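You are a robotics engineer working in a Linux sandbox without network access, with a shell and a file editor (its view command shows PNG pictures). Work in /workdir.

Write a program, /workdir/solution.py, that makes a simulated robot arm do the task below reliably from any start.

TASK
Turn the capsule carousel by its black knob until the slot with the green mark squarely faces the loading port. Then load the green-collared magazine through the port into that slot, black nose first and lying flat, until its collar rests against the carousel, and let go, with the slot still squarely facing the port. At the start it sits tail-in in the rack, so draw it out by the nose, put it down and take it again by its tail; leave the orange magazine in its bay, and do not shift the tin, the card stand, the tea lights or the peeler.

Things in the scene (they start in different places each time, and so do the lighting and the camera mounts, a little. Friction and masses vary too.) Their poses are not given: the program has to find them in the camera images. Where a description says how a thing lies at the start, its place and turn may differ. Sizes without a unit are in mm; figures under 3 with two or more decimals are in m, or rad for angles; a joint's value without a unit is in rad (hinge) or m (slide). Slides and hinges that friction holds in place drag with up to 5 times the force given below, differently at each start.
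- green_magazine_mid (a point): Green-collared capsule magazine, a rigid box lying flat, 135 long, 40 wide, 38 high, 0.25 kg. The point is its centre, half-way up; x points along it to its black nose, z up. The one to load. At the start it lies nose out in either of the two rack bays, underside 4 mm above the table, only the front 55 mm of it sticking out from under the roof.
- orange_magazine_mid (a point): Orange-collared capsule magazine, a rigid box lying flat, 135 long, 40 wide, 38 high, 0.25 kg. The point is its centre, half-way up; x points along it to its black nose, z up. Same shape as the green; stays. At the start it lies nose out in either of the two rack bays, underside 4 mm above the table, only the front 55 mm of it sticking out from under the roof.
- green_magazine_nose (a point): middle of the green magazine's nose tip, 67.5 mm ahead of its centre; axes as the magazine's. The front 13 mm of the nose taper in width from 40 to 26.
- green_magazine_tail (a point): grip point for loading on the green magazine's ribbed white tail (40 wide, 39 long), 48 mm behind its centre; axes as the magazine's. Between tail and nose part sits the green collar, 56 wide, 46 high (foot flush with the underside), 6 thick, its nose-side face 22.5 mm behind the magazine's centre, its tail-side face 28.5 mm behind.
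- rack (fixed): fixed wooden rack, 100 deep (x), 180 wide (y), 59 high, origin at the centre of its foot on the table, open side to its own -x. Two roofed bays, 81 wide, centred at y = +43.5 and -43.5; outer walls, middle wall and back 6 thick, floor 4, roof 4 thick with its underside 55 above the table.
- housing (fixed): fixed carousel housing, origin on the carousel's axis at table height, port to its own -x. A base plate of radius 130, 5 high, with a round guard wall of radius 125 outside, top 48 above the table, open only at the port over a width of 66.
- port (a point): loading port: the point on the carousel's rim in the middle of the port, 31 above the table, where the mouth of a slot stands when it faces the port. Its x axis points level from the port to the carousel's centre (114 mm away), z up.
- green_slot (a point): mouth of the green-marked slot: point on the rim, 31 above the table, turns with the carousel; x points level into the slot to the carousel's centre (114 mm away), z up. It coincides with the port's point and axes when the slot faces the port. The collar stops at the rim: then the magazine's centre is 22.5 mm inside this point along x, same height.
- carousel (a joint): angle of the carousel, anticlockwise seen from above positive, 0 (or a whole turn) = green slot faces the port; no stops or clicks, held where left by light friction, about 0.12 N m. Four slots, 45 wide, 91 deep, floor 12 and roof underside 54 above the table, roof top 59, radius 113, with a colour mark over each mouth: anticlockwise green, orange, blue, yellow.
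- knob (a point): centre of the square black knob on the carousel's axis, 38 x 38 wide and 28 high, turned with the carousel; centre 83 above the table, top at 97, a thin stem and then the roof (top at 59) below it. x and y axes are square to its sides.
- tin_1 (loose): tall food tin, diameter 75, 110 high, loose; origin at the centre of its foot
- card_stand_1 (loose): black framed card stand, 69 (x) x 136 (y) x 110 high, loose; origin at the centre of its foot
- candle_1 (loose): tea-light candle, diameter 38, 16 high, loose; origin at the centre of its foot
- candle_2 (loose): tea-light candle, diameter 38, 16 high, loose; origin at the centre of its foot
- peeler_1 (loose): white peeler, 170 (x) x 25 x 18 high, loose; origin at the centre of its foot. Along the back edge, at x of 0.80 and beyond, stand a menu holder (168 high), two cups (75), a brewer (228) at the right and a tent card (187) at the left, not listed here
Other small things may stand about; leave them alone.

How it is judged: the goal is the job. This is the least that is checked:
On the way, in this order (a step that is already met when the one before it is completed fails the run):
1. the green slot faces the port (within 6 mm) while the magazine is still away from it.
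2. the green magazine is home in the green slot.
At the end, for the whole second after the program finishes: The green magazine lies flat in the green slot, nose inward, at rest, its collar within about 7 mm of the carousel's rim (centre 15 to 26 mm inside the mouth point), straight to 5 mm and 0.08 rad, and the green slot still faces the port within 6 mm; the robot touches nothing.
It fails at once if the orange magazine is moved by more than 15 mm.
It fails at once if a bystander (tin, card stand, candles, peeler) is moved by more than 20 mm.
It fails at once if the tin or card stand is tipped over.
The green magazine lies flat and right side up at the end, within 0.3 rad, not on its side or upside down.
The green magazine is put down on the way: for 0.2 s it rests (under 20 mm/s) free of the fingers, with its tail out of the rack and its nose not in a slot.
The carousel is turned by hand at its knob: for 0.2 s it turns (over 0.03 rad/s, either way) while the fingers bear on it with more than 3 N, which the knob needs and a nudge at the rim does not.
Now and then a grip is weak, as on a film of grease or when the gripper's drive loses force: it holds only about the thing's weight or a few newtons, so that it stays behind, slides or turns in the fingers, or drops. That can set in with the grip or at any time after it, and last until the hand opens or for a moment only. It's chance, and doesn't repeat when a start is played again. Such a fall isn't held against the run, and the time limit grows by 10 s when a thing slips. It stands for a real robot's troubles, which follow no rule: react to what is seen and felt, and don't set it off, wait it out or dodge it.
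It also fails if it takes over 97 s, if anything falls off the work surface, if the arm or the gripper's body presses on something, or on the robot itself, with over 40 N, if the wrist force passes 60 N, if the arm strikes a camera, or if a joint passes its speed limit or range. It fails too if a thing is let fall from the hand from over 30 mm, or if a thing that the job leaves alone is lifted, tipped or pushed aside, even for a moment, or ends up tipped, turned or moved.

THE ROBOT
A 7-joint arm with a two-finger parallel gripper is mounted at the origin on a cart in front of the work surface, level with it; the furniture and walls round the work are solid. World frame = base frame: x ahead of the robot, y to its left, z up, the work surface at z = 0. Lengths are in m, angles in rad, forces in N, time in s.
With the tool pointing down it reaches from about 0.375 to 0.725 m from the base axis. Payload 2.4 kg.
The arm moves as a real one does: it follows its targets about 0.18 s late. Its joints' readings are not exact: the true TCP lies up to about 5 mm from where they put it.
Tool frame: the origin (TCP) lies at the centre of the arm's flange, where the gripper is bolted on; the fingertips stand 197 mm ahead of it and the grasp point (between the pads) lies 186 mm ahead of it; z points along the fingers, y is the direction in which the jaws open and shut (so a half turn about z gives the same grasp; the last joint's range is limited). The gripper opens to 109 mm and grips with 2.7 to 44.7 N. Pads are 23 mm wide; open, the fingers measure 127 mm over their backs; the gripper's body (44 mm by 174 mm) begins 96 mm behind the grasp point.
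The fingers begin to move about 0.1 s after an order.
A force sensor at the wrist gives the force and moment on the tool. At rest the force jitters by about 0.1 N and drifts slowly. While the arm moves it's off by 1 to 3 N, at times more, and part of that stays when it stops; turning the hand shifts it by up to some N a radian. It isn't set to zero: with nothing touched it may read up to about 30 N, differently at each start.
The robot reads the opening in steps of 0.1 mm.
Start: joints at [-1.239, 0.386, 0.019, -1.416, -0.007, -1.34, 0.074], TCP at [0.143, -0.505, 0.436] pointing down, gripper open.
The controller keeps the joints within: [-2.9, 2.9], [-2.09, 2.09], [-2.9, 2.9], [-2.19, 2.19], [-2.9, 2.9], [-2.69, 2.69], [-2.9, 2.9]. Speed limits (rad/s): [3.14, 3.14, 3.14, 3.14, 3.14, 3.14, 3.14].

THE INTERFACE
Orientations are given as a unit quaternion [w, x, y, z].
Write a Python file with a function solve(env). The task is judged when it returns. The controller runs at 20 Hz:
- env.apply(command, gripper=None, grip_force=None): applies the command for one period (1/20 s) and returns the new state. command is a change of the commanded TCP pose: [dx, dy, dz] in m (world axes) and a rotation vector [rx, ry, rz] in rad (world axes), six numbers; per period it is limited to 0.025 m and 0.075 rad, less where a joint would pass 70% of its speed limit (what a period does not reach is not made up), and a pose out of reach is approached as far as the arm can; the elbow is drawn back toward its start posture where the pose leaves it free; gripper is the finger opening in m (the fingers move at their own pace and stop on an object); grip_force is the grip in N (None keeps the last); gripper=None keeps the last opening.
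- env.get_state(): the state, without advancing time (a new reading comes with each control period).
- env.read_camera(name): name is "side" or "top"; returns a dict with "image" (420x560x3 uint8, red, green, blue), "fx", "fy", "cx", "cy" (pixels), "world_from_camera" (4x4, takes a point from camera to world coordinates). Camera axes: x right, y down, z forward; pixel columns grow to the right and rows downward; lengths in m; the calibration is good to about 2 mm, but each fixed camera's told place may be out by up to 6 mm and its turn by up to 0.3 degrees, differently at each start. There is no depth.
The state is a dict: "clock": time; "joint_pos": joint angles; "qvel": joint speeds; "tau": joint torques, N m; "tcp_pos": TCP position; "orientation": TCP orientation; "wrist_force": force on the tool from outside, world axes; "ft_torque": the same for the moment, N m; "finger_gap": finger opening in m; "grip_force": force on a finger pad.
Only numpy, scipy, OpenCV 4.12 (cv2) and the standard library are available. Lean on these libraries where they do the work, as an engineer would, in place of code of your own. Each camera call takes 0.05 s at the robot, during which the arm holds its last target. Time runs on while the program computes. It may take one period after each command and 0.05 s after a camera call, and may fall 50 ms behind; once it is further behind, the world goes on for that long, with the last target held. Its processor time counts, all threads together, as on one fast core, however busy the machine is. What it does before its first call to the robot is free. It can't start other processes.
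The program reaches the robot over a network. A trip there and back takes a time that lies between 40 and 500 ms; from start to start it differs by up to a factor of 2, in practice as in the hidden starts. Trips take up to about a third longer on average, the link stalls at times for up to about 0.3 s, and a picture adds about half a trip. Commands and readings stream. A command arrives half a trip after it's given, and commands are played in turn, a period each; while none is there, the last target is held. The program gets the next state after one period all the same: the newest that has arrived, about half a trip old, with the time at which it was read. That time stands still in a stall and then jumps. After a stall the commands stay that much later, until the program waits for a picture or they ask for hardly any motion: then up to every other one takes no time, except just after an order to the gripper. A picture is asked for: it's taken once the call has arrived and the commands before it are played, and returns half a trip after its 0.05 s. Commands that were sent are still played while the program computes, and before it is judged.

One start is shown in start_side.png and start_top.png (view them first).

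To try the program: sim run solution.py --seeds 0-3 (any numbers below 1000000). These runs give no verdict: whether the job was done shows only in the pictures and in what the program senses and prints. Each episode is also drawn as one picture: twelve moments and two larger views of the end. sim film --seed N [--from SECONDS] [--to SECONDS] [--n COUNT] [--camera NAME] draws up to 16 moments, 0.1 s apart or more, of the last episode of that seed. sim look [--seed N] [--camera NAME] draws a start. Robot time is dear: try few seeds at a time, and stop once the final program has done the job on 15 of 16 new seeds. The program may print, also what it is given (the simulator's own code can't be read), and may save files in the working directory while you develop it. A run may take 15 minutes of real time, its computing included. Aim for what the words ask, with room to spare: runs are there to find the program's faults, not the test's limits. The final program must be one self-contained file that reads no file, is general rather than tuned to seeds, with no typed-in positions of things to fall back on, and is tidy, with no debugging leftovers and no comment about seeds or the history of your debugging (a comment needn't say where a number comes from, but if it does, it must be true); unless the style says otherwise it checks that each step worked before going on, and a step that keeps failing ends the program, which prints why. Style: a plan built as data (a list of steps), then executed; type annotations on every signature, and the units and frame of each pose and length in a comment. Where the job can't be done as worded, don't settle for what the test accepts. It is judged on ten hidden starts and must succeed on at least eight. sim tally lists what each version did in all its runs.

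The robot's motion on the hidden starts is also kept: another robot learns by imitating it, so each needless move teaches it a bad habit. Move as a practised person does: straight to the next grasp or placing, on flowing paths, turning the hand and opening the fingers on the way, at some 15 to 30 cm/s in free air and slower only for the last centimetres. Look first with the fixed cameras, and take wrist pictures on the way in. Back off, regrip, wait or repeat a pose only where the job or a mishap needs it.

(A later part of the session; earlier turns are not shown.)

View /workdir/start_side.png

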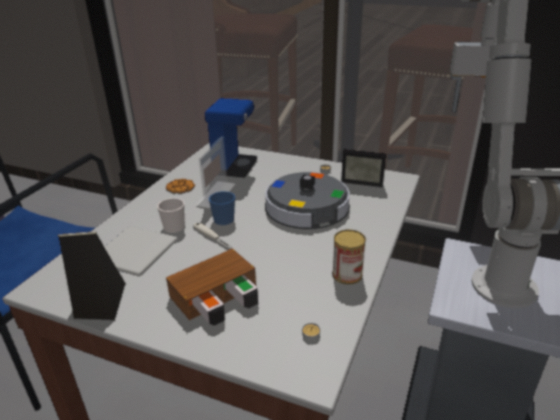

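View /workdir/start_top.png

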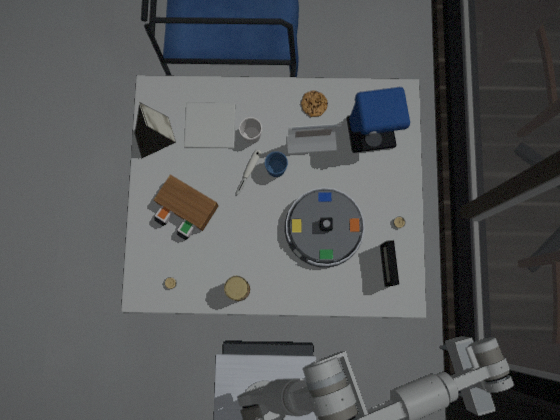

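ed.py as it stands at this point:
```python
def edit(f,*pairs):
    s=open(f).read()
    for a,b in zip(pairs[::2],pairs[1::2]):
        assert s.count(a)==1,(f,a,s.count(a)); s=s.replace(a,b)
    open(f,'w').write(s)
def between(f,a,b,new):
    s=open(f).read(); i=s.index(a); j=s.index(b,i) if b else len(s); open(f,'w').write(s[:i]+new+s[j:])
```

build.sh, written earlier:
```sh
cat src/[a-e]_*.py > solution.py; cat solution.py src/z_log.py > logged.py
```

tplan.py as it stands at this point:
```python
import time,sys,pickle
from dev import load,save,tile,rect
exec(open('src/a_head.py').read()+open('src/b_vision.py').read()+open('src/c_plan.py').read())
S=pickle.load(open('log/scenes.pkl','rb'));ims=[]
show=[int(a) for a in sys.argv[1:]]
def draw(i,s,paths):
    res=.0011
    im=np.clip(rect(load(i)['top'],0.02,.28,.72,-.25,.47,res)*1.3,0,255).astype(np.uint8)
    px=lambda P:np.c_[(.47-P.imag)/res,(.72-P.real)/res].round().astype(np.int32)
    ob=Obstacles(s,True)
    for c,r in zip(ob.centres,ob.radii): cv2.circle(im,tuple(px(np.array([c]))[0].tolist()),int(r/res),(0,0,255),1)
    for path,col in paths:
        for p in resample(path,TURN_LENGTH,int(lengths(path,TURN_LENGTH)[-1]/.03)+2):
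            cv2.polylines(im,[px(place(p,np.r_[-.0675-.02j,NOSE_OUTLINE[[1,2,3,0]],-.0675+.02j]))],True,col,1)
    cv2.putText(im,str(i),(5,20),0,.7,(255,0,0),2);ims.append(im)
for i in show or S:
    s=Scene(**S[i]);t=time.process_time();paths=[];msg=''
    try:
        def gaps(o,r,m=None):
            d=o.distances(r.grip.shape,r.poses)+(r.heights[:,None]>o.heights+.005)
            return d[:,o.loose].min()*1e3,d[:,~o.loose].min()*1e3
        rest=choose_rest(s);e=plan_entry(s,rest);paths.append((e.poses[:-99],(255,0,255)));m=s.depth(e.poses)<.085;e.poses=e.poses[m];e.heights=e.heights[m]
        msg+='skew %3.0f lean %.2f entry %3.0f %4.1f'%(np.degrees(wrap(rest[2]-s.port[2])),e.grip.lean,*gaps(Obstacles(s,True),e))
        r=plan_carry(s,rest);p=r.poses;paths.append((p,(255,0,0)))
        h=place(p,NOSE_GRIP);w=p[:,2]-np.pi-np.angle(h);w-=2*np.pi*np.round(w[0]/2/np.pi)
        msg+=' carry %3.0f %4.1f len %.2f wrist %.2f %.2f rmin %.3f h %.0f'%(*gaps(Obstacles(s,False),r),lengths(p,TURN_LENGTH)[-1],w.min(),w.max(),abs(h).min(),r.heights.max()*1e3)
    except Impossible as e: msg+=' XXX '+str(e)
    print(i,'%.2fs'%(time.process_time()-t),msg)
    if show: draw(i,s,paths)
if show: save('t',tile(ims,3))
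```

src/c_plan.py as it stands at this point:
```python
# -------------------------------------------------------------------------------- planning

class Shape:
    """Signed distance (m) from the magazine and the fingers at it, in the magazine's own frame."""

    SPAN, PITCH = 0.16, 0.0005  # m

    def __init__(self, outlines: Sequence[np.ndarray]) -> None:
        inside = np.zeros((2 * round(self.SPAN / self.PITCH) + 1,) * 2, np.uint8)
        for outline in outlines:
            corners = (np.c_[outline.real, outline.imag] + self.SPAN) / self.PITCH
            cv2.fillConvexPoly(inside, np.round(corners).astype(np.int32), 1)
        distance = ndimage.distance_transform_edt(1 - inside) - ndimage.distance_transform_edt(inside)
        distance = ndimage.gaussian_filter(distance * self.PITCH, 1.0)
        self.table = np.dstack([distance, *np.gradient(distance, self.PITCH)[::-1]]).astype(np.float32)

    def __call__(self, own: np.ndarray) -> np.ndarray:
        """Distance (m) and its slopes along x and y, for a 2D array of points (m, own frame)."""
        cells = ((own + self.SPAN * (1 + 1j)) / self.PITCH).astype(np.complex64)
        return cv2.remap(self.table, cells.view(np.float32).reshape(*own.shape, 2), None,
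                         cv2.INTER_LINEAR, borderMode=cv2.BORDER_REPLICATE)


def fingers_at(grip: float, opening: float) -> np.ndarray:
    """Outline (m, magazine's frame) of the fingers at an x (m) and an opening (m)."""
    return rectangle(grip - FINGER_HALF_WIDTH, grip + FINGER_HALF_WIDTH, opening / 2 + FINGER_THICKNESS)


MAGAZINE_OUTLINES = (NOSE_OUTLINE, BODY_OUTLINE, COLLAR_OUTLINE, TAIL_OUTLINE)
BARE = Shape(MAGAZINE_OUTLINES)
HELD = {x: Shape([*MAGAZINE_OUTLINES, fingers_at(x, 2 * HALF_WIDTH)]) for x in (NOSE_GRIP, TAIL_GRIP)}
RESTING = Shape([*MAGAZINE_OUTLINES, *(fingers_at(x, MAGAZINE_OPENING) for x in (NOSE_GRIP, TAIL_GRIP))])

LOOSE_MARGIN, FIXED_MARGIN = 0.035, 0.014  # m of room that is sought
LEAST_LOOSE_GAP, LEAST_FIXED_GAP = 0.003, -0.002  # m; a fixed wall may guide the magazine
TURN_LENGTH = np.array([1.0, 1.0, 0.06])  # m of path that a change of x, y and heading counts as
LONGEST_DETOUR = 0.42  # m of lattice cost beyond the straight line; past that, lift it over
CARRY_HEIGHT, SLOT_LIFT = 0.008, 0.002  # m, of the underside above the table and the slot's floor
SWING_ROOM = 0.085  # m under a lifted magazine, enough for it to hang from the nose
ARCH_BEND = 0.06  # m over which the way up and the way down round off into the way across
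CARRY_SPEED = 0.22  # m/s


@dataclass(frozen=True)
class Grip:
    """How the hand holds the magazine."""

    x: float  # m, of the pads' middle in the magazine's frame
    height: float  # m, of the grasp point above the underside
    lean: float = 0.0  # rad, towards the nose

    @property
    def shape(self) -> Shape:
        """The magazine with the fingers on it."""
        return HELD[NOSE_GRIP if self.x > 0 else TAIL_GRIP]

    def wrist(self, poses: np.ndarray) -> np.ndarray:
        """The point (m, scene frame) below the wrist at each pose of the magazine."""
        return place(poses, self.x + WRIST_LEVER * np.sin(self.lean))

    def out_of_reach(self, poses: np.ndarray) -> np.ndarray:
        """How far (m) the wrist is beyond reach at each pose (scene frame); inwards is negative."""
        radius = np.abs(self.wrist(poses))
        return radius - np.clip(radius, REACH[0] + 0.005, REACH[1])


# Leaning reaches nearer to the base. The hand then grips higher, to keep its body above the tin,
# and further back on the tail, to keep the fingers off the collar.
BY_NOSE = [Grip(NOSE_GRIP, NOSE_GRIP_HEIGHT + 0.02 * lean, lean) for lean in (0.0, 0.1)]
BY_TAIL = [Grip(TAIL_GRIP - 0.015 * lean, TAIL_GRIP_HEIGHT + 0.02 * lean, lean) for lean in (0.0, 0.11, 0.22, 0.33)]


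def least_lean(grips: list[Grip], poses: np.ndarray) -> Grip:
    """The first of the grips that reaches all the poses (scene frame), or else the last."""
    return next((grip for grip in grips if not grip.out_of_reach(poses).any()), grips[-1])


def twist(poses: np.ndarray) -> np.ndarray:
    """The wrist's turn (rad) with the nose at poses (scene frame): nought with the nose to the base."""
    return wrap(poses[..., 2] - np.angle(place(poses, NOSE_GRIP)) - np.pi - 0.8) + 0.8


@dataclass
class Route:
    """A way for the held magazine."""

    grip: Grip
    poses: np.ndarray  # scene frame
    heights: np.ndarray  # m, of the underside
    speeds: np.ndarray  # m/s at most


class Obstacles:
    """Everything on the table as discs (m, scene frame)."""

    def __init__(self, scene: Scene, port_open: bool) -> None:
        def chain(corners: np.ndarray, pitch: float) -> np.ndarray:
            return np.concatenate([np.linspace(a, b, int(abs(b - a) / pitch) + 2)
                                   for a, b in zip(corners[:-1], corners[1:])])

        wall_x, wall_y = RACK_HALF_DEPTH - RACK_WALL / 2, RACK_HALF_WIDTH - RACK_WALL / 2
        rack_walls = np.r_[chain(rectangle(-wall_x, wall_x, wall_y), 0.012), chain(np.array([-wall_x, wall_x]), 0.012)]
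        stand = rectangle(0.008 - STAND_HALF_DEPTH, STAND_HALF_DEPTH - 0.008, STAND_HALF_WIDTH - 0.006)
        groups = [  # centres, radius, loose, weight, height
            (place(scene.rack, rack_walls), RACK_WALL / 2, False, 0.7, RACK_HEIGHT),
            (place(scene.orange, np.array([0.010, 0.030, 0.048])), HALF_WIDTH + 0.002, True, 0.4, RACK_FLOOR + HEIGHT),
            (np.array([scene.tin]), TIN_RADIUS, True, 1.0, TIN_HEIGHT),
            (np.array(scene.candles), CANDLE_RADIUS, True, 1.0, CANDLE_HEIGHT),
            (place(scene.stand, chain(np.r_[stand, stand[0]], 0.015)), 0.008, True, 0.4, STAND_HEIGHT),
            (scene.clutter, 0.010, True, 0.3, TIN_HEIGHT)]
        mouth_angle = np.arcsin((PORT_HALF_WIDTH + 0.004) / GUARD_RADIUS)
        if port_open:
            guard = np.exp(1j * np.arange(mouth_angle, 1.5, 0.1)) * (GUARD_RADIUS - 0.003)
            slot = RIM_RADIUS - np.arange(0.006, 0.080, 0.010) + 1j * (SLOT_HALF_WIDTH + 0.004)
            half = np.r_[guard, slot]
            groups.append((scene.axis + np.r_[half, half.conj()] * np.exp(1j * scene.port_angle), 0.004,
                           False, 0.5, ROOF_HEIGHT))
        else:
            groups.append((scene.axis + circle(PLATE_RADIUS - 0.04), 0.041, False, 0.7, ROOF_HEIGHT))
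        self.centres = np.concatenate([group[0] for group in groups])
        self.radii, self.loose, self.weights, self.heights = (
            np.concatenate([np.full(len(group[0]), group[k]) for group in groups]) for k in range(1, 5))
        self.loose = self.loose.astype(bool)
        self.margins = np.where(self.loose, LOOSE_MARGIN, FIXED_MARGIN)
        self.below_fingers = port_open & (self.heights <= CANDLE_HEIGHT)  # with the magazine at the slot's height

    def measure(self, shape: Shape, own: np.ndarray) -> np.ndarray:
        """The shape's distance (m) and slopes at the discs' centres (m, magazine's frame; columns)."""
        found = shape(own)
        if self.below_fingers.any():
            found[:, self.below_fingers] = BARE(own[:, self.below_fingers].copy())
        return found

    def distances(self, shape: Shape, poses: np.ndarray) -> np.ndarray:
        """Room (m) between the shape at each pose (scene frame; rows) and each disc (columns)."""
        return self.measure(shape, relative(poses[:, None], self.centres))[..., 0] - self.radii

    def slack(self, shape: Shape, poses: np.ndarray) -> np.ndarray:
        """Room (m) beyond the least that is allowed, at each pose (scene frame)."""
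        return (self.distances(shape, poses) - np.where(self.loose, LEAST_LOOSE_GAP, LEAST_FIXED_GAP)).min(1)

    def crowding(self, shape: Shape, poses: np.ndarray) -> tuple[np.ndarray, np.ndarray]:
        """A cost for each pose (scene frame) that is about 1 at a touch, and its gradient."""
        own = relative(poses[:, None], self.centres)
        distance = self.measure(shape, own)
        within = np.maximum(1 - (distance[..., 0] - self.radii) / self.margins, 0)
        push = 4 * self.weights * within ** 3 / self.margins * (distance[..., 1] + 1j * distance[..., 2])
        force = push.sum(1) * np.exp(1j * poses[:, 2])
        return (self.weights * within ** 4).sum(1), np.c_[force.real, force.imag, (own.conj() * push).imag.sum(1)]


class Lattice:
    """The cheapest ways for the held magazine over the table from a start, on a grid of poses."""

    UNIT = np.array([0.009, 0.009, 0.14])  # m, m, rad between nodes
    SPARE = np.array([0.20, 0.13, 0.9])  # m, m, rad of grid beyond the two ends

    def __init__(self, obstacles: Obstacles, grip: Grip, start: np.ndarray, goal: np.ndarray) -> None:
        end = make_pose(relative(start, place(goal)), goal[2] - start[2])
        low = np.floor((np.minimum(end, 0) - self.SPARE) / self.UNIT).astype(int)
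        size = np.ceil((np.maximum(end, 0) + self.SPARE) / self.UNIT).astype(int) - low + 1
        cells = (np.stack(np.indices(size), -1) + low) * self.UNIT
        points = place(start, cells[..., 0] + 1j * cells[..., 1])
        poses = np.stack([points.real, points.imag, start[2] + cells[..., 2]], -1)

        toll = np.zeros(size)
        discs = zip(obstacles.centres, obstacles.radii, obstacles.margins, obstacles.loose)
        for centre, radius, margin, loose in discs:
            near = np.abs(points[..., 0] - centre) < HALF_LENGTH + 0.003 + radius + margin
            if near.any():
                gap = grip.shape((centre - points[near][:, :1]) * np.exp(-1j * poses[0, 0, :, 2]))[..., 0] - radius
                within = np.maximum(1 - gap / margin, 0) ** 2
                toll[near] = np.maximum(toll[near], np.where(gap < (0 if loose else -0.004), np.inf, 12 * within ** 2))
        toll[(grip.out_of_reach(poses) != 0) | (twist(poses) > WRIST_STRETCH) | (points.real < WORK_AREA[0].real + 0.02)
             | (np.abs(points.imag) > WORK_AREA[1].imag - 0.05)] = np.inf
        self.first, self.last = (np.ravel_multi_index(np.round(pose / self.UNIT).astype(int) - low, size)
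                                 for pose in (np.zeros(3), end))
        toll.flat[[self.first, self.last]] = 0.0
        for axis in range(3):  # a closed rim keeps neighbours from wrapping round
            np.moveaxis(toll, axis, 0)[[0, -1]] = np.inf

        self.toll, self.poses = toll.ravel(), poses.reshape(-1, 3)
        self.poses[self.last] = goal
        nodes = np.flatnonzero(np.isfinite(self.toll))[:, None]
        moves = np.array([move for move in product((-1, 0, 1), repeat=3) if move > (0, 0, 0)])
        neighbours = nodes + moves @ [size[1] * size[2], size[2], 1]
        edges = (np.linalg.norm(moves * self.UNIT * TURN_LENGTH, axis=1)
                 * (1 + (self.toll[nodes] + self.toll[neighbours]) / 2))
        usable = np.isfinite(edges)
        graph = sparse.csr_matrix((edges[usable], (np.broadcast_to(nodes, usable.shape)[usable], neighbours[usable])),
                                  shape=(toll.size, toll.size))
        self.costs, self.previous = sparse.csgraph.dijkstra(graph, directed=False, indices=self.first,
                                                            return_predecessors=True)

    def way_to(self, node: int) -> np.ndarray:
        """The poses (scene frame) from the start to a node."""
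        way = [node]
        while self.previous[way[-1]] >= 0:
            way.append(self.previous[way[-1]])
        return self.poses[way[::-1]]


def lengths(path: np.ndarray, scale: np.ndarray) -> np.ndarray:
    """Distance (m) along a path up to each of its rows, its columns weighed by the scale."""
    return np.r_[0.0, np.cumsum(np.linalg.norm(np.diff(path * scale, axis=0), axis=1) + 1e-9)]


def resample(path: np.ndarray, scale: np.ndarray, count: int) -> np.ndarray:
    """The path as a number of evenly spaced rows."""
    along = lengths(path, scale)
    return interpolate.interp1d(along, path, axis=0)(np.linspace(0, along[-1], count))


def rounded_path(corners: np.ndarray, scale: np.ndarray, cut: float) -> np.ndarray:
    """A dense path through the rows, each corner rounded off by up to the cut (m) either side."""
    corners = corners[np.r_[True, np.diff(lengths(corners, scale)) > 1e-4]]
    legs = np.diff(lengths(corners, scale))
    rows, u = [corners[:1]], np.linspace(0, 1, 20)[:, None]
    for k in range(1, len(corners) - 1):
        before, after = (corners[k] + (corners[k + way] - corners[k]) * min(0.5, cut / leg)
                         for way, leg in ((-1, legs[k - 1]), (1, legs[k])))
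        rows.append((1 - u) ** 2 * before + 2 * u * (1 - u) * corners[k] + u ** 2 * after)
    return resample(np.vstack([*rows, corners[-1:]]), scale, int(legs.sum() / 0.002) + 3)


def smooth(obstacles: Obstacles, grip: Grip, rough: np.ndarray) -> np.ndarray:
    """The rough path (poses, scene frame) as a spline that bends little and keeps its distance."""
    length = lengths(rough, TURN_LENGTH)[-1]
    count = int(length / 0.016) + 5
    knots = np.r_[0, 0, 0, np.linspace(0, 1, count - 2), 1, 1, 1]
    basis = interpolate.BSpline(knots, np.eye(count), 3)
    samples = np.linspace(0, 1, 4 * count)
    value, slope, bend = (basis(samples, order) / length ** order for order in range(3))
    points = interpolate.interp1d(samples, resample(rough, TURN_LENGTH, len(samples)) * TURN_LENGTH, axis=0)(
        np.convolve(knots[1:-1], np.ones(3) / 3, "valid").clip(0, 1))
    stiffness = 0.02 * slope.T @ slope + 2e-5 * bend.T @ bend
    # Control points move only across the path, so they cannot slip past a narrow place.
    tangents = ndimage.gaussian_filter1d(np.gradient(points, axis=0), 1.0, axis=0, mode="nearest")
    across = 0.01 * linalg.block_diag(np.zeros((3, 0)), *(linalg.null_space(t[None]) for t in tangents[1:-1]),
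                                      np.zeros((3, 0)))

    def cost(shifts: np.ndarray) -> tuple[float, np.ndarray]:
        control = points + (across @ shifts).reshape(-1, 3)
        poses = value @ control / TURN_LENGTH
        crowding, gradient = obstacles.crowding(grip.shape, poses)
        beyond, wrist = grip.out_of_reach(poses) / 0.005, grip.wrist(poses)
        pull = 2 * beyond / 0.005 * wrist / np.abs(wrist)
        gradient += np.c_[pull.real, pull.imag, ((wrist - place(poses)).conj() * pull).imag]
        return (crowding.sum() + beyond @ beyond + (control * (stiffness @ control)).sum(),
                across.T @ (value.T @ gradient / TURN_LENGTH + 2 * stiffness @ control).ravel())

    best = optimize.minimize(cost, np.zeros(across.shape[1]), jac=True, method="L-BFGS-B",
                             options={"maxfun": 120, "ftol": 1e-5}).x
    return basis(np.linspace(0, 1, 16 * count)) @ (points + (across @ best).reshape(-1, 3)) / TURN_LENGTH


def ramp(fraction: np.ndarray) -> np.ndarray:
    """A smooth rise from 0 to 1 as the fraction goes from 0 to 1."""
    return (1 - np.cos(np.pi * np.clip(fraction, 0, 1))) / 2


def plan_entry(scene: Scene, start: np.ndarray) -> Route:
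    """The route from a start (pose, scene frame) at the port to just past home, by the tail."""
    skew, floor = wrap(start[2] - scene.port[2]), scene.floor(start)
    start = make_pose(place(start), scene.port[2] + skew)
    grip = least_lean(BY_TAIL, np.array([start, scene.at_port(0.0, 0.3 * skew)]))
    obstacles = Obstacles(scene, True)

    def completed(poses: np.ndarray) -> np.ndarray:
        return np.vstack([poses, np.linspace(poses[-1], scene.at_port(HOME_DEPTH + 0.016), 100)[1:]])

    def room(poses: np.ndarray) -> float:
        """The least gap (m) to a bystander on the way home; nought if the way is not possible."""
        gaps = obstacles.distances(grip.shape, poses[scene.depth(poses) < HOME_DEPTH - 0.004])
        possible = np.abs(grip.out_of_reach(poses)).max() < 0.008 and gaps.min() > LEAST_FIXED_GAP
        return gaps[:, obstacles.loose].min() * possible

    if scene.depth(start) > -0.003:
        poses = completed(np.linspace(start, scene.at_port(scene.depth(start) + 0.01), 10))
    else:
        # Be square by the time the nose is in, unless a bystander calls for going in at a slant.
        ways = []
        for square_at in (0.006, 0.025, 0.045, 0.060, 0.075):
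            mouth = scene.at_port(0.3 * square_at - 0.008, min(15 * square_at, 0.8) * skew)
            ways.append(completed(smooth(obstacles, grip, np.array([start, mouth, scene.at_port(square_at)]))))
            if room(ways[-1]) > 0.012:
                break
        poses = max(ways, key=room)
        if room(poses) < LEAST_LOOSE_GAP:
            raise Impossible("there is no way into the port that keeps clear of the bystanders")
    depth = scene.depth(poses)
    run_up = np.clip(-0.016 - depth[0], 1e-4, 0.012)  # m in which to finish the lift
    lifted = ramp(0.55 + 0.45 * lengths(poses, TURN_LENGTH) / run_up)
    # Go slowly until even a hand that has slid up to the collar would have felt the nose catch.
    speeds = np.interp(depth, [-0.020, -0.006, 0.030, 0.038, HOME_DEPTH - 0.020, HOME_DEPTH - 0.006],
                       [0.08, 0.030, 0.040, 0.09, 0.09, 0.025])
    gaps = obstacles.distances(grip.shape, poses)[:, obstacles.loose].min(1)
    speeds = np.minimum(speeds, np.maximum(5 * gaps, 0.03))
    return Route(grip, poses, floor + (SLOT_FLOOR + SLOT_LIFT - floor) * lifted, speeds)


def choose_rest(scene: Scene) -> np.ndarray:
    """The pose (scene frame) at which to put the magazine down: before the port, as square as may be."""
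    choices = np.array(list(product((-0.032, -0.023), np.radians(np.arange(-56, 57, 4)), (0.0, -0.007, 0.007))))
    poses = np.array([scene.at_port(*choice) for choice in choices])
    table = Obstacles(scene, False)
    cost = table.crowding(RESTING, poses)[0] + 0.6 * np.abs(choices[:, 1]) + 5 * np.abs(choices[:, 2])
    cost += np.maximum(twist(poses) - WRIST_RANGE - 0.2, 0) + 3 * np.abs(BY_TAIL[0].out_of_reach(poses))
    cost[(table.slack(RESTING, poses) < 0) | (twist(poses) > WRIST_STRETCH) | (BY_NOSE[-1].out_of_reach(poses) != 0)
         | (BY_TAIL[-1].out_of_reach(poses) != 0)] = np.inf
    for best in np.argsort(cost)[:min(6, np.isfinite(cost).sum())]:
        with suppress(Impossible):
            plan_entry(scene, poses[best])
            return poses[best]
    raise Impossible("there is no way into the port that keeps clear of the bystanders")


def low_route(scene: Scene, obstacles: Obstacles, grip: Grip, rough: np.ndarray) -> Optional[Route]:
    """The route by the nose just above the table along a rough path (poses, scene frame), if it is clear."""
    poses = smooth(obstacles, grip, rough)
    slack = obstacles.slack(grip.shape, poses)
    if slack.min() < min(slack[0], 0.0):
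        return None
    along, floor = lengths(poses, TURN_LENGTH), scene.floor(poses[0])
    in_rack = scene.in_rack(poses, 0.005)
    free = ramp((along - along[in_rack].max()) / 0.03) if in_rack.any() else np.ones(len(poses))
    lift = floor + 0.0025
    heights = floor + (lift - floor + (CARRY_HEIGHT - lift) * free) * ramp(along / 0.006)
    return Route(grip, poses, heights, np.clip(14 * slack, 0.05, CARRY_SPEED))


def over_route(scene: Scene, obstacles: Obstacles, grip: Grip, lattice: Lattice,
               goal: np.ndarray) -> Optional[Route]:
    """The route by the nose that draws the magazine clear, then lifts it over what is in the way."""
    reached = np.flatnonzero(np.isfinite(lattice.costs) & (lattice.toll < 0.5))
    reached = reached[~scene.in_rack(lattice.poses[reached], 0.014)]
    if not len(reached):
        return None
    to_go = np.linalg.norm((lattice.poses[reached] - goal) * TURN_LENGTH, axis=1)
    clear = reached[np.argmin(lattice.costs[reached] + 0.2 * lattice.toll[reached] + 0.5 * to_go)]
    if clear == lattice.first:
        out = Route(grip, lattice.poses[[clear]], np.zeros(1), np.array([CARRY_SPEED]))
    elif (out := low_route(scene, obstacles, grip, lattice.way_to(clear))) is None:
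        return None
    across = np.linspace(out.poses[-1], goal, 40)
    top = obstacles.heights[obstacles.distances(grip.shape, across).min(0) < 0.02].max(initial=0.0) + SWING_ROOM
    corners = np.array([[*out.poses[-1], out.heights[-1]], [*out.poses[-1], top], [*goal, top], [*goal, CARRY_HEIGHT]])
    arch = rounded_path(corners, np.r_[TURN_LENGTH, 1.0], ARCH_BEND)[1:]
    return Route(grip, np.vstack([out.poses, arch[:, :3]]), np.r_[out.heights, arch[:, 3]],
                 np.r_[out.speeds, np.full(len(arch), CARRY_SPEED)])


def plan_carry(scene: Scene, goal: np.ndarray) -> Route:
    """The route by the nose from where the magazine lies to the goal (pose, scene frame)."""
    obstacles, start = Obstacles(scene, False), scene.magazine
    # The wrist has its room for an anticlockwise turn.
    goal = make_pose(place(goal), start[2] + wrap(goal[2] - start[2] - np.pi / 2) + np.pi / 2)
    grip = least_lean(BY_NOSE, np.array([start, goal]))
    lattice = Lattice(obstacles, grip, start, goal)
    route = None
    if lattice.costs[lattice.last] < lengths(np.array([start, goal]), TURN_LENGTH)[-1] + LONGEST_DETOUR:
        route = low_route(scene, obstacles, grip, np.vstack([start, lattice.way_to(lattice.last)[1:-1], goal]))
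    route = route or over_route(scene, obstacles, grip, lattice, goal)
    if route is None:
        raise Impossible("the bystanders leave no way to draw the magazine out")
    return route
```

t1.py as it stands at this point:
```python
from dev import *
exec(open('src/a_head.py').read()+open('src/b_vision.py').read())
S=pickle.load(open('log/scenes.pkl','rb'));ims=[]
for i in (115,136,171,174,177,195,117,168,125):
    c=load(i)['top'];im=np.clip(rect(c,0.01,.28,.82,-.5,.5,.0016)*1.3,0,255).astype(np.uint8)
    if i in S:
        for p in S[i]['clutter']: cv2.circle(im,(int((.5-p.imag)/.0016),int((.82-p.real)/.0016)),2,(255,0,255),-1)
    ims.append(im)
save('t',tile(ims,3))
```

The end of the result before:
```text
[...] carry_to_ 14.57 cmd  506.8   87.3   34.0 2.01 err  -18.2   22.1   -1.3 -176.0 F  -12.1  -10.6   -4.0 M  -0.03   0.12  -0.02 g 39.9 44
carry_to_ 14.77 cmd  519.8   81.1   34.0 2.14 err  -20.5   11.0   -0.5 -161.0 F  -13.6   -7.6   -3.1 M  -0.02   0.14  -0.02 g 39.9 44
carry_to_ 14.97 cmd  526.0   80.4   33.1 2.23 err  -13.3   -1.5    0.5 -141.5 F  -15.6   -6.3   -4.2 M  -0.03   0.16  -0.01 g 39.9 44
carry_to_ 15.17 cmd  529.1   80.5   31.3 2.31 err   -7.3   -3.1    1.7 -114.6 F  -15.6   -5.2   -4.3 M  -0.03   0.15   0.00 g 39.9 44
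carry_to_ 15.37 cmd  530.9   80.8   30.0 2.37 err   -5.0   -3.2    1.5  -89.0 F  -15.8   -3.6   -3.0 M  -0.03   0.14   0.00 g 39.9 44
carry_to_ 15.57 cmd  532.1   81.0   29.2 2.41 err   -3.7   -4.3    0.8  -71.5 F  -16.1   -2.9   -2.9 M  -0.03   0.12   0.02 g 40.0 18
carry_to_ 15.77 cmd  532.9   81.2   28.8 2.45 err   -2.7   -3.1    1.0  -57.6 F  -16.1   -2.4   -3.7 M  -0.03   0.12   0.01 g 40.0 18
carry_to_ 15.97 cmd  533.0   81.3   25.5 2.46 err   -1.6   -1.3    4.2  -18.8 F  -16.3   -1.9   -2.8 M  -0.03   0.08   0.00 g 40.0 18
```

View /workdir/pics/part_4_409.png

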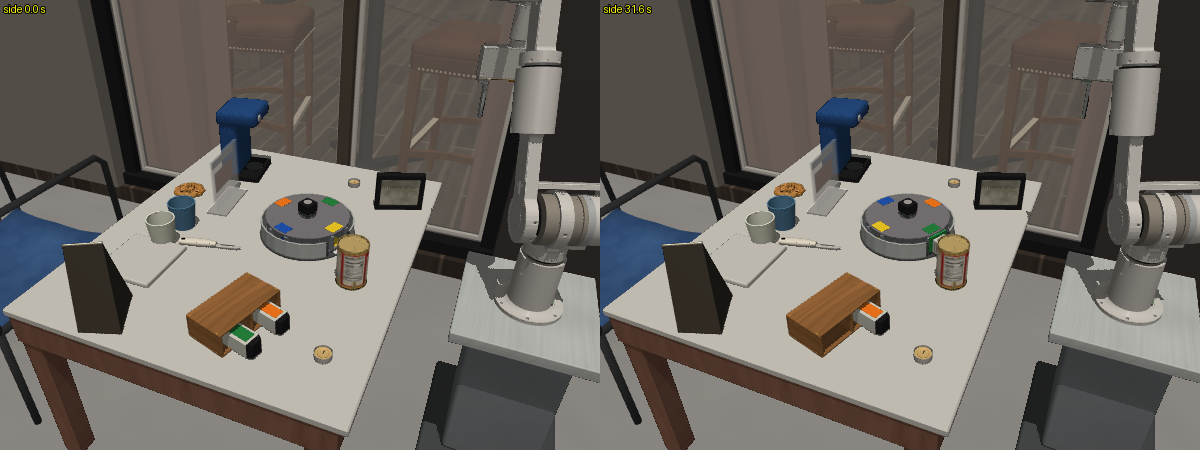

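```bash
cd /workdir && export OMP_NUM_THREADS=1; python - <<'E'
from ed import *
edit('src/c_plan.py',"""RACK_WALL / 2, False, 0.7, RACK_HEIGHT),
""","""RACK_WALL / 2, False, 0.7, RACK_HEIGHT),
            (place(scene.rack, RACK_OUTLINE), 0.0, False, 0.4, RACK_HEIGHT),
""",
"""    obstacles = Obstacles(scene, True)

    def completed""","""    obstacles = Obstacles(scene, True)
    outside = np.abs(obstacles.centres - scene.axis) > PLATE_RADIUS  # only the port and the slot may guide it

    def completed""",
'"""The least gap (m) to a bystander on the way home;','"""The least gap (m) to things outside the housing on the way home;',
"return gaps[:, obstacles.loose].min() * possible","return gaps[:, outside].min() * possible",
"poses)[:, obstacles.loose].min(1)\n","poses)[:, outside].min(1)\n","unless a bystander calls for","unless something nearby calls for")
E
sh build.sh; cp o1.txt o0.txt; sed -i 's/return d\[:,o.loose\].min()\*1e3,d\[:,~o.loose\].min()\*1e3/L=o.loose if r.grip.x>0 else abs(o.centres-s.axis)>.13; return d[:,L].min()*1e3,d[:,~L].min()*1e3/' tplan.py; python tplan.py > o1.txt; grep XXX o1.txt|cut -c1-4|xargs; awk '{for(i=1;i<NF;i++) if(($i=="entry" && ($(i+1)<12 )) || ($i=="carry" && ($(i+1)<12||$(i+2)<4))) print}' o1.txt | uniq; grep -c "h 8$" o0.txt o1.txt; sim run logged.py --seeds 102,105 | grep -v drawn
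```

```text
3 0. 116 129 162 171 173 185 400 411
11 0.19s skew   0 lean 0.00 entry  10  2.3 carry  31  7.1 len 0.13 wrist 0.32 2.10 rmin 0.476 h 7
102 0.21s skew   8 lean 0.00 entry   8  2.1 carry   7  3.9 len 0.21 wrist -0.33 2.31 rmin 0.479 h 195
136 0.30s skew -20 lean 0.00 entry   6  2.5 carry  28 10.1 len 0.43 wrist -0.38 2.29 rmin 0.465 h 8
149 0.26s skew  24 lean 0.22 entry   8  0.9 carry  25 11.2 len 0.50 wrist -0.75 3.01 rmin 0.413 h 195
157 0.25s skew  12 lean 0.00 entry   8  2.0 carry  14  5.7 len 0.21 wrist -0.58 2.30 rmin 0.439 h 8
182 0.15s skew   0 lean 0.00 entry  99  2.5 carry   9  3.9 len 0.39 wrist -0.70 2.63 rmin 0.463 h 8
301 0.42s skew -32 lean 0.00 entry   3  0.3 carry  28  8.8 len 0.50 wrist -0.29 2.50 rmin 0.482 h 8
409 0.40s skew  16 lean 0.33 entry   7  0.3 carry  24 12.0 len 0.55 wrist -1.05 2.99 rmin 0.394 h 195
o0.txt:71
o1.txt:69
seed 102: ran (30.73 s, 0.69 s of it while the program computed)
  peaks (forces smoothed over 0.04 s; joint_speed as a share of its limit): {'wrist_N': 20.52, 'joint_speed': 0.41}
  printed:
    0.3 survey axis 0.6577 -0.0323 turn 133 skew 8 h 8
    7.5 turn_knob offset -9.5 -4.4 grip 44
    7.9 release_knob slot err mm -0.6
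    16.0 carry_to_port grip 18 []
    16.4 inspect seen-held -2.7 -0.0 0.0deg depth -25.9 match ['0.93/0.86'] slot -0.6
    19.2 push_home depth -26.6 lean 0.00 lift 3.2 grip 8
    While trying to load the magazine by its tail: the magazine slipped in the fingers.
    19.6 inspect seen-held -0.3 -0.0 0.0deg depth -26.2 match ['0.91/0.15'] slot -0.6
    23.9 push_home depth 88.5 lean 0.00 lift 14.4 grip 44
    25.2 inspect seen-held 3.7 -0.0 0.0deg depth 92.1 match ['0.97/0.47'] slot -0.6
    Done: the green magazine is seen 92 mm deep in its slot (home is 90), and the slot 0.6 mm off the port.
    moved tin,stand,orange,candles mm [0.2 0.  0.2 0.2 0.4] top: slot -0.3 depth 89.4
    log 36
seed 105: ran (32.52 s, 0.45 s of it while the program computed)
  peaks (forces smoothed over 0.04 s; joint_speed as a share of its limit): {'wrist_N': 18.34, 'joint_speed': 0.41}
  printed:
    0.2 survey axis 0.6612 -0.1104 turn -151 skew 0 h 195
    7.3 turn_knob offset -6.8 -9.9 grip 44
    7.7 release_knob slot err mm 0.5
    18.6 carry_to_port grip 18 ['0.93/0.33', '0.84/0.43', '0.86/0.26', '0.69/0.25']
    19.0 inspect seen-held 1.5 0.0 0.0deg depth -21.5 match ['0.98/0.65'] slot 0.5
    21.4 push_home depth -22.1 lean 0.00 lift 0.0 grip 7
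    While trying to load the magazine by its tail: the magazine slipped in the fingers.
    21.8 inspect seen-held 0.0 0.0 0.0deg depth -21.5 match ['0.00/0.00'] slot 0.5
    25.8 push_home depth 92.8 lean 0.00 lift 14.4 grip 44
    27.3 inspect seen-held -3.0 -0.0 0.0deg depth 89.8 match ['0.99/0.50'] slot 0.0
    Done: the green magazine is seen 90 mm deep in its slot (home is 90), and the slot 0.0 mm off the port.
    moved tin,stand,orange,candles mm [0.3 0.  0.1 0.1 0.2] top: slot 0.7 depth 90.2
    log 37
2 run
```

```bash
cd /workdir && awk 'length>120' solution.py; python - <<'E'
import re,ast
s=open('solution.py').read(); t=ast.parse(s); names=set()
for n in ast.walk(t):
    if isinstance(n,(ast.FunctionDef,ast.ClassDef)): names.add(n.name)
    if isinstance(n,ast.Name) and n.id.isupper(): names.add(n.id)
    if isinstance(n,ast.alias): names.add(n.asname or n.name)
    if isinstance(n,ast.FunctionDef) and (n.returns is None or any(a.annotation is None and a.arg!='self' for a in n.args.args)): print('unannotated',n.name)
print([n for n in names if len(re.findall(r'\b%s\b'%n,s))<2], re.findall(r'open\(|seed|pickle',s))
E
sed -n '/^def plan_entry/,/^def choose_rest/p' solution.py; md5sum solution.py; sim run solution.py --seeds 500-503 | grep -v "^4 run"; sim run solution.py --seeds 504-507
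```

```text
['__call__', 'solve'] []
def plan_entry(scene: Scene, start: np.ndarray) -> Route:
    """The route from a start (pose, scene frame) at the port to just past home, by the tail."""
    skew, floor = wrap(start[2] - scene.port[2]), scene.floor(start)
    start = make_pose(place(start), scene.port[2] + skew)
    grip = least_lean(BY_TAIL, np.array([start, scene.at_port(0.0, 0.3 * skew)]))
    obstacles = Obstacles(scene, True)
    outside = np.abs(obstacles.centres - scene.axis) > PLATE_RADIUS  # only the port and the slot may guide it

    def completed(poses: np.ndarray) -> np.ndarray:
        return np.vstack([poses, np.linspace(poses[-1], scene.at_port(HOME_DEPTH + 0.016), 100)[1:]])

    def room(poses: np.ndarray) -> float:
        """The least gap (m) to things outside the housing on the way home; nought if the way is not possible."""
        gaps = obstacles.distances(grip.shape, poses[scene.depth(poses) < HOME_DEPTH - 0.004])
        possible = np.abs(grip.out_of_reach(poses)).max() < 0.008 and gaps.min() > LEAST_FIXED_GAP
        return gaps[:, outside].min() * possible

    if scene.depth(start) > -0.003:
        poses = completed(np.linspace(start, scene.at_port(scene.depth(start) + 0.01), 10))
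    else:
        # Be square by the time the nose is in, unless something nearby calls for going in at a slant.
        ways = []
        for square_at in (0.006, 0.025, 0.045, 0.060, 0.075):
            mouth = scene.at_port(0.3 * square_at - 0.008, min(15 * square_at, 0.8) * skew)
            ways.append(completed(smooth(obstacles, grip, np.array([start, mouth, scene.at_port(square_at)]))))
            if room(ways[-1]) > 0.012:
                break
        poses = max(ways, key=room)
        if room(poses) < LEAST_LOOSE_GAP:
            raise Impossible("there is no way into the port that keeps clear of the bystanders")
    depth = scene.depth(poses)
    run_up = np.clip(-0.016 - depth[0], 1e-4, 0.012)  # m in which to finish the lift
    lifted = ramp(0.55 + 0.45 * lengths(poses, TURN_LENGTH) / run_up)
    # Go slowly until even a hand that has slid up to the collar would have felt the nose catch.
    speeds = np.interp(depth, [-0.020, -0.006, 0.030, 0.038, HOME_DEPTH - 0.020, HOME_DEPTH - 0.006],
                       [0.08, 0.030, 0.040, 0.09, 0.09, 0.025])
    gaps = obstacles.distances(grip.shape, poses)[:, outside].min(1)
    speeds = np.minimum(speeds, np.maximum(5 * gaps, 0.03))
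    return Route(grip, poses, floor + (SLOT_FLOOR + SLOT_LIFT - floor) * lifted, speeds)


def choose_rest(scene: Scene) -> np.ndarray:
63413d1ed864386f9cb089c5e7697d6c  solution.py
seed 500: ran (24.13 s, 0.33 s of it while the program computed)
  peaks (forces smoothed over 0.04 s; joint_speed as a share of its limit): {'wrist_N': 17.29, 'joint_speed': 0.45}
  printed:
    Done: the green magazine is seen 90 mm deep in its slot (home is 90), and the slot 0.3 mm off the port.
seed 501: ran (23.03 s, 0.33 s of it while the program computed)
  peaks (forces smoothed over 0.04 s; joint_speed as a share of its limit): {'wrist_N': 19.2, 'joint_speed': 0.39}
  printed:
    Done: the green magazine is seen 91 mm deep in its slot (home is 90), and the slot 1.2 mm off the port.
seed 502: ran (26.88 s, 0.29 s of it while the program computed)
  peaks (forces smoothed over 0.04 s; joint_speed as a share of its limit): {'wrist_N': 11.46, 'joint_speed': 0.46}
  printed:
    Done: the green magazine is seen 91 mm deep in its slot (home is 90), and the slot 0.5 mm off the port.
seed 503: ran (25.64 s, 0.26 s of it while the program computed)
  peaks (forces smoothed over 0.04 s; joint_speed as a share of its limit): {'wrist_N': 14.97, 'joint_speed': 0.44}
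  printed:
    Done: the green magazine is seen 90 mm deep in its slot (home is 90), and the slot 0.1 mm off the port.
seed 500 drawn, picture: /workdir/pics/film_89_500.png
seed 501 drawn, picture: /workdir/pics/film_89_501.png
seed 502 drawn, picture: /workdir/pics/film_89_502.png
seed 503 drawn, picture: /workdir/pics/film_89_503.png
seed 504: ran (23.64 s, 0.38 s of it while the program computed)
  peaks (forces smoothed over 0.04 s; joint_speed as a share of its limit): {'wrist_N': 18.87, 'joint_speed': 0.38}
  printed:
    Done: the green magazine is seen 92 mm deep in its slot (home is 90), and the slot 0.4 mm off the port.
seed 505: ran (25.39 s, 0.39 s of it while the program computed)
  peaks (forces smoothed over 0.04 s; joint_speed as a share of its limit): {'wrist_N': 13.84, 'joint_speed': 0.42}
  printed:
    Done: the green magazine is seen 91 mm deep in its slot (home is 90), and the slot 0.2 mm off the port.
seed 506: ran (27.92 s, 0.31 s of it while the program computed)
  peaks (forces smoothed over 0.04 s; joint_speed as a share of its limit): {'wrist_N': 16.15, 'joint_speed': 0.42}
  printed:
    Done: the green magazine is seen 92 mm deep in its slot (home is 90), and the slot 0.6 mm off the port.
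seed 507: ran (22.63 s, 0.39 s of it while the program computed)
  peaks (forces smoothed over 0.04 s; joint_speed as a share of its limit): {'wrist_N': 12.64, 'joint_speed': 0.37}
  printed:
    Done: the green magazine is seen 92 mm deep in its slot (home is 90), and the slot 0.5 mm off the port.
seed 504 drawn, picture: /workdir/pics/film_93_504.png
seed 505 drawn, picture: /workdir/pics/film_93_505.png
seed 506 drawn, picture: /workdir/pics/film_93_506.png
seed 507 drawn, picture: /workdir/pics/film_93_507.png
4 run
```

```bash
cd /workdir && sim run solution.py --seeds 508-511 | grep -v drawn; sim run solution.py --seeds 512-515 | grep -v drawn; python - <<'E'
import cv2,glob,numpy as np
ims=[]
for s in range(500,516):
    f=glob.glob('pics/film_*_%d.png'%s)
    im=cv2.imread(f[0])[675+110:675+410,600+130:600+530].copy() if f else np.zeros((300,400,3),np.uint8)
    im=cv2.resize(im,None,fx=1.25,fy=1.25); cv2.putText(im,str(s),(5,22),0,.8,(0,255,255),2); ims.append(im)
cv2.imwrite('pics/t.png',np.vstack([np.hstack(ims[i:i+4]) for i in range(0,16,4)]))
E
```

View /workdir/pics/t.png

```text
seed 508: ran (23.4 s, 0.33 s of it while the program computed)
  peaks (forces smoothed over 0.04 s; joint_speed as a share of its limit): {'wrist_N': 10.16, 'joint_speed': 0.43}
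  printed:
    Done: the green magazine is seen 92 mm deep in its slot (home is 90), and the slot 0.3 mm off the port.
seed 509: ran (23.42 s, 0.24 s of it while the program computed)
  peaks (forces smoothed over 0.04 s; joint_speed as a share of its limit): {'wrist_N': 17.95, 'joint_speed': 0.38}
  printed:
    Done: the green magazine is seen 91 mm deep in its slot (home is 90), and the slot 1.7 mm off the port.
seed 510: ran (34.83 s, 0.25 s of it while the program computed)
  peaks (forces smoothed over 0.04 s; joint_speed as a share of its limit): {'wrist_N': 18.0, 'joint_speed': 0.4}
  printed:
    While trying to load the magazine by its tail: the magazine stuck with its nose 13 mm past the rim.
    Done: the green magazine is seen 92 mm deep in its slot (home is 90), and the slot 0.5 mm off the port.
seed 511: ran (24.83 s, 0.29 s of it while the program computed)
  peaks (forces smoothed over 0.04 s; joint_speed as a share of its limit): {'wrist_N': 14.98, 'joint_speed': 0.4}
  printed:
    Done: the green magazine is seen 91 mm deep in its slot (home is 90), and the slot 0.3 mm off the port.
4 run
seed 512: ran (23.03 s, 0.51 s of it while the program computed)
  peaks (forces smoothed over 0.04 s; joint_speed as a share of its limit): {'wrist_N': 12.32, 'joint_speed': 0.41}
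  printed:
    Done: the green magazine is seen 93 mm deep in its slot (home is 90), and the slot 1.1 mm off the port.
seed 513: ran (22.81 s, 0.37 s of it while the program computed)
  peaks (forces smoothed over 0.04 s; joint_speed as a share of its limit): {'wrist_N': 15.04, 'joint_speed': 0.4}
  printed:
    Done: the green magazine is seen 91 mm deep in its slot (home is 90), and the slot 0.7 mm off the port.
seed 514: ran (26.72 s, 0.29 s of it while the program computed)
  peaks (forces smoothed over 0.04 s; joint_speed as a share of its limit): {'wrist_N': 16.55, 'joint_speed': 0.42}
  printed:
    Done: the green magazine is seen 93 mm deep in its slot (home is 90), and the slot 1.2 mm off the port.
seed 515: ran (30.22 s, 0.48 s of it while the program computed)
  peaks (forces smoothed over 0.04 s; joint_speed as a share of its limit): {'wrist_N': 15.37, 'joint_speed': 0.4}
  printed:
    While trying to load the magazine by its tail: the magazine stuck with its nose 11 mm past the rim.
    Done: the green magazine is seen 90 mm deep in its slot (home is 90), and the slot 0.9 mm off the port.
4 run
```

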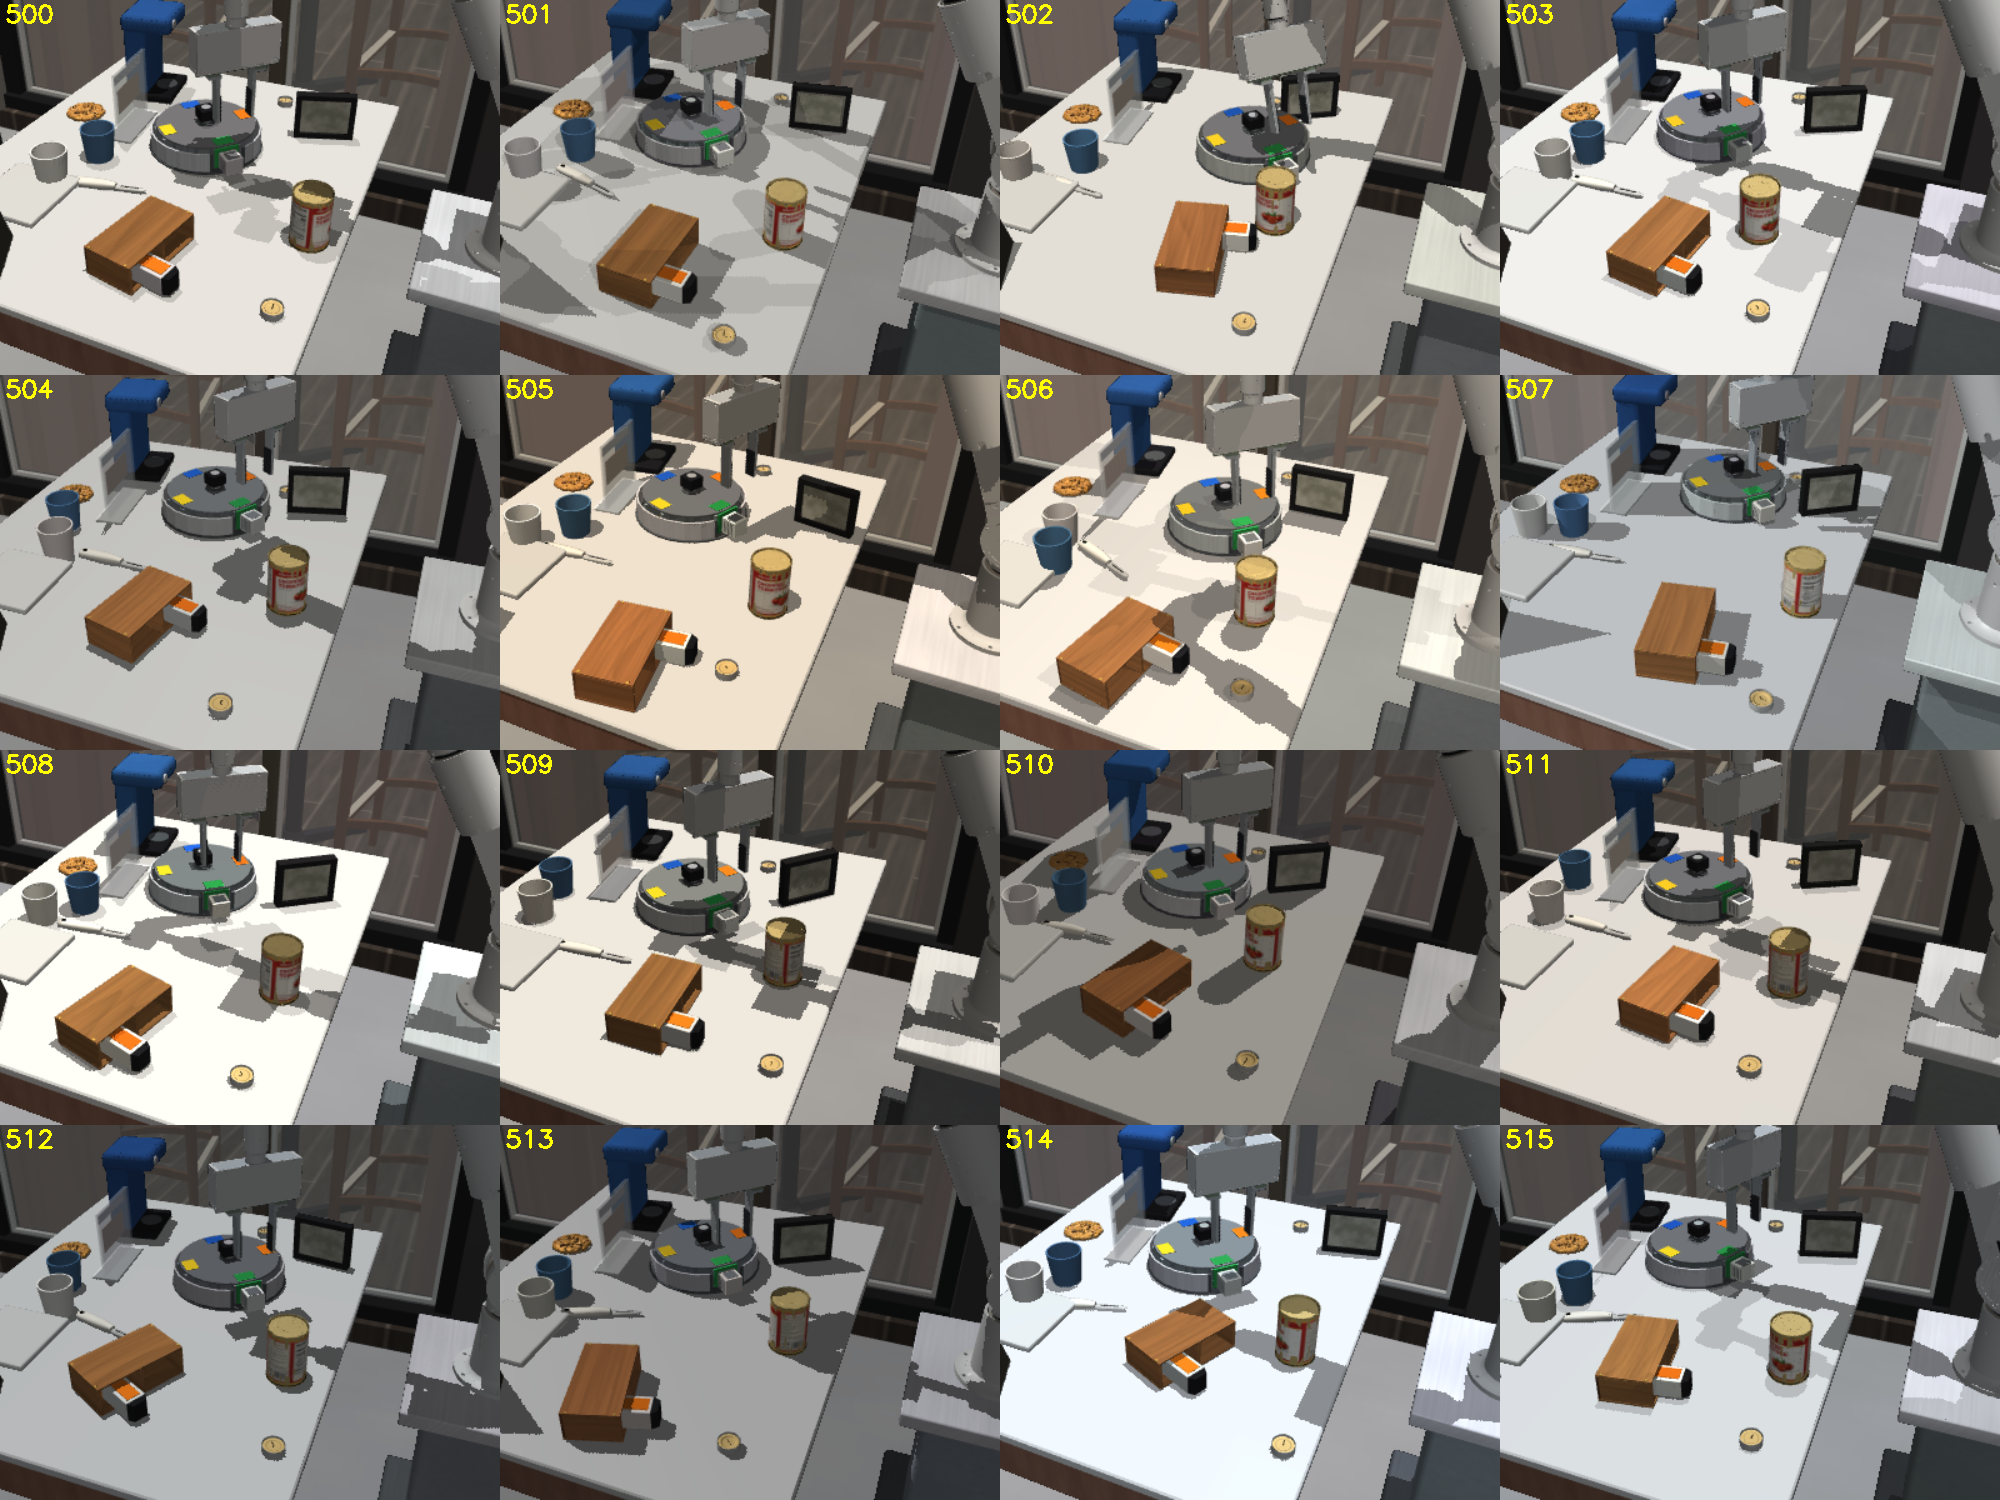

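```bash
cd /workdir && md5sum solution.py && sim tally | tail -45 | cut -c1-220
```

```text
63413d1ed864386f9cb089c5e7697d6c  solution.py
versions 1-22: 50 runs
version 23, solution.py: 4 runs, on seeds 300-303; peak wrist force 23 N, highest fall 0 mm, largest shift of a thing to be left alone 0 mm
version 24, grab1.py: 1 runs, on seeds 301; peak wrist force 0 N, highest fall 0 mm, largest shift of a thing to be left alone 0 mm
version 25, probe.py: 1 runs, on seeds 179; peak wrist force 13 N, highest fall 0 mm, largest shift of a thing to be left alone 2 mm
version 26, solution.py: 4 runs, on seeds 310-313; peak wrist force 38 N, highest fall 0 mm, largest shift of a thing to be left alone 0 mm
version 27, faulty310.py: 1 runs, on seeds 310; peak wrist force 15 N, highest fall 0 mm, largest shift of a thing to be left alone 0 mm
version 28, solution.py: 16 runs, on seeds 400-415; peak wrist force 24 N, highest fall 0 mm, largest shift of a thing to be left alone 0 mm
version 29, grab1.py: 1 runs, on seeds 400; peak wrist force 0 N, highest fall 0 mm, largest shift of a thing to be left alone 0 mm
version 30, grab1.py: 1 runs, on seeds 409; peak wrist force 0 N, highest fall 0 mm, largest shift of a thing to be left alone 0 mm
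version 31, grab1.py: 1 runs, on seeds 411; peak wrist force 0 N, highest fall 0 mm, largest shift of a thing to be left alone 0 mm
version 32, logged.py: 3 runs, on seeds 102,301,409; peak wrist force 20 N, highest fall 0 mm, largest shift of a thing to be left alone 1 mm
version 33, logged.py: 2 runs, on seeds 102,105; peak wrist force 20 N, highest fall 0 mm, largest shift of a thing to be left alone 0 mm
version 34, solution.py as it stands: 16 runs, on seeds 500-515; peak wrist force 19 N, highest fall 0 mm, largest shift of a thing to be left alone 0 mm
```

```bash
cd /workdir && export OMP_NUM_THREADS=1; sim tally --help 2>&1 | head; python - <<'E'
import pickle
exec(open('solution.py').read())
S=pickle.load(open('log/scenes.pkl','rb')); rows=[]
for i in S:
    s=Scene(**S[i])
    try: rest=choose_rest(s); e=plan_entry(s,rest); c=plan_carry(s,rest)
    except Impossible: continue
    box=rectangle(-.027,.027,.070); pts=place(s.stand,np.concatenate([np.linspace(a,b,30) for a,b in zip(box,np.roll(box,1))]))
    g=min(r.grip.shape(relative(r.poses[(r.heights<.115)&(s.depth(r.poses)<.09)][:,None],pts))[...,0].min() for r in(e,c))
    rows.append((round(float(g)*1e3,1),i))
print(len(S),len(rows),sorted(rows)[:6])
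E
```

```text
usage: sim tally [-h] [program]

positional arguments:
  program

options:
  -h, --help  show this help message and exit
112 103 [(5.2, 136), (54.5, 135), (55.2, 301), (71.2, 163), (80.0, 176), (90.7, 165)]
```

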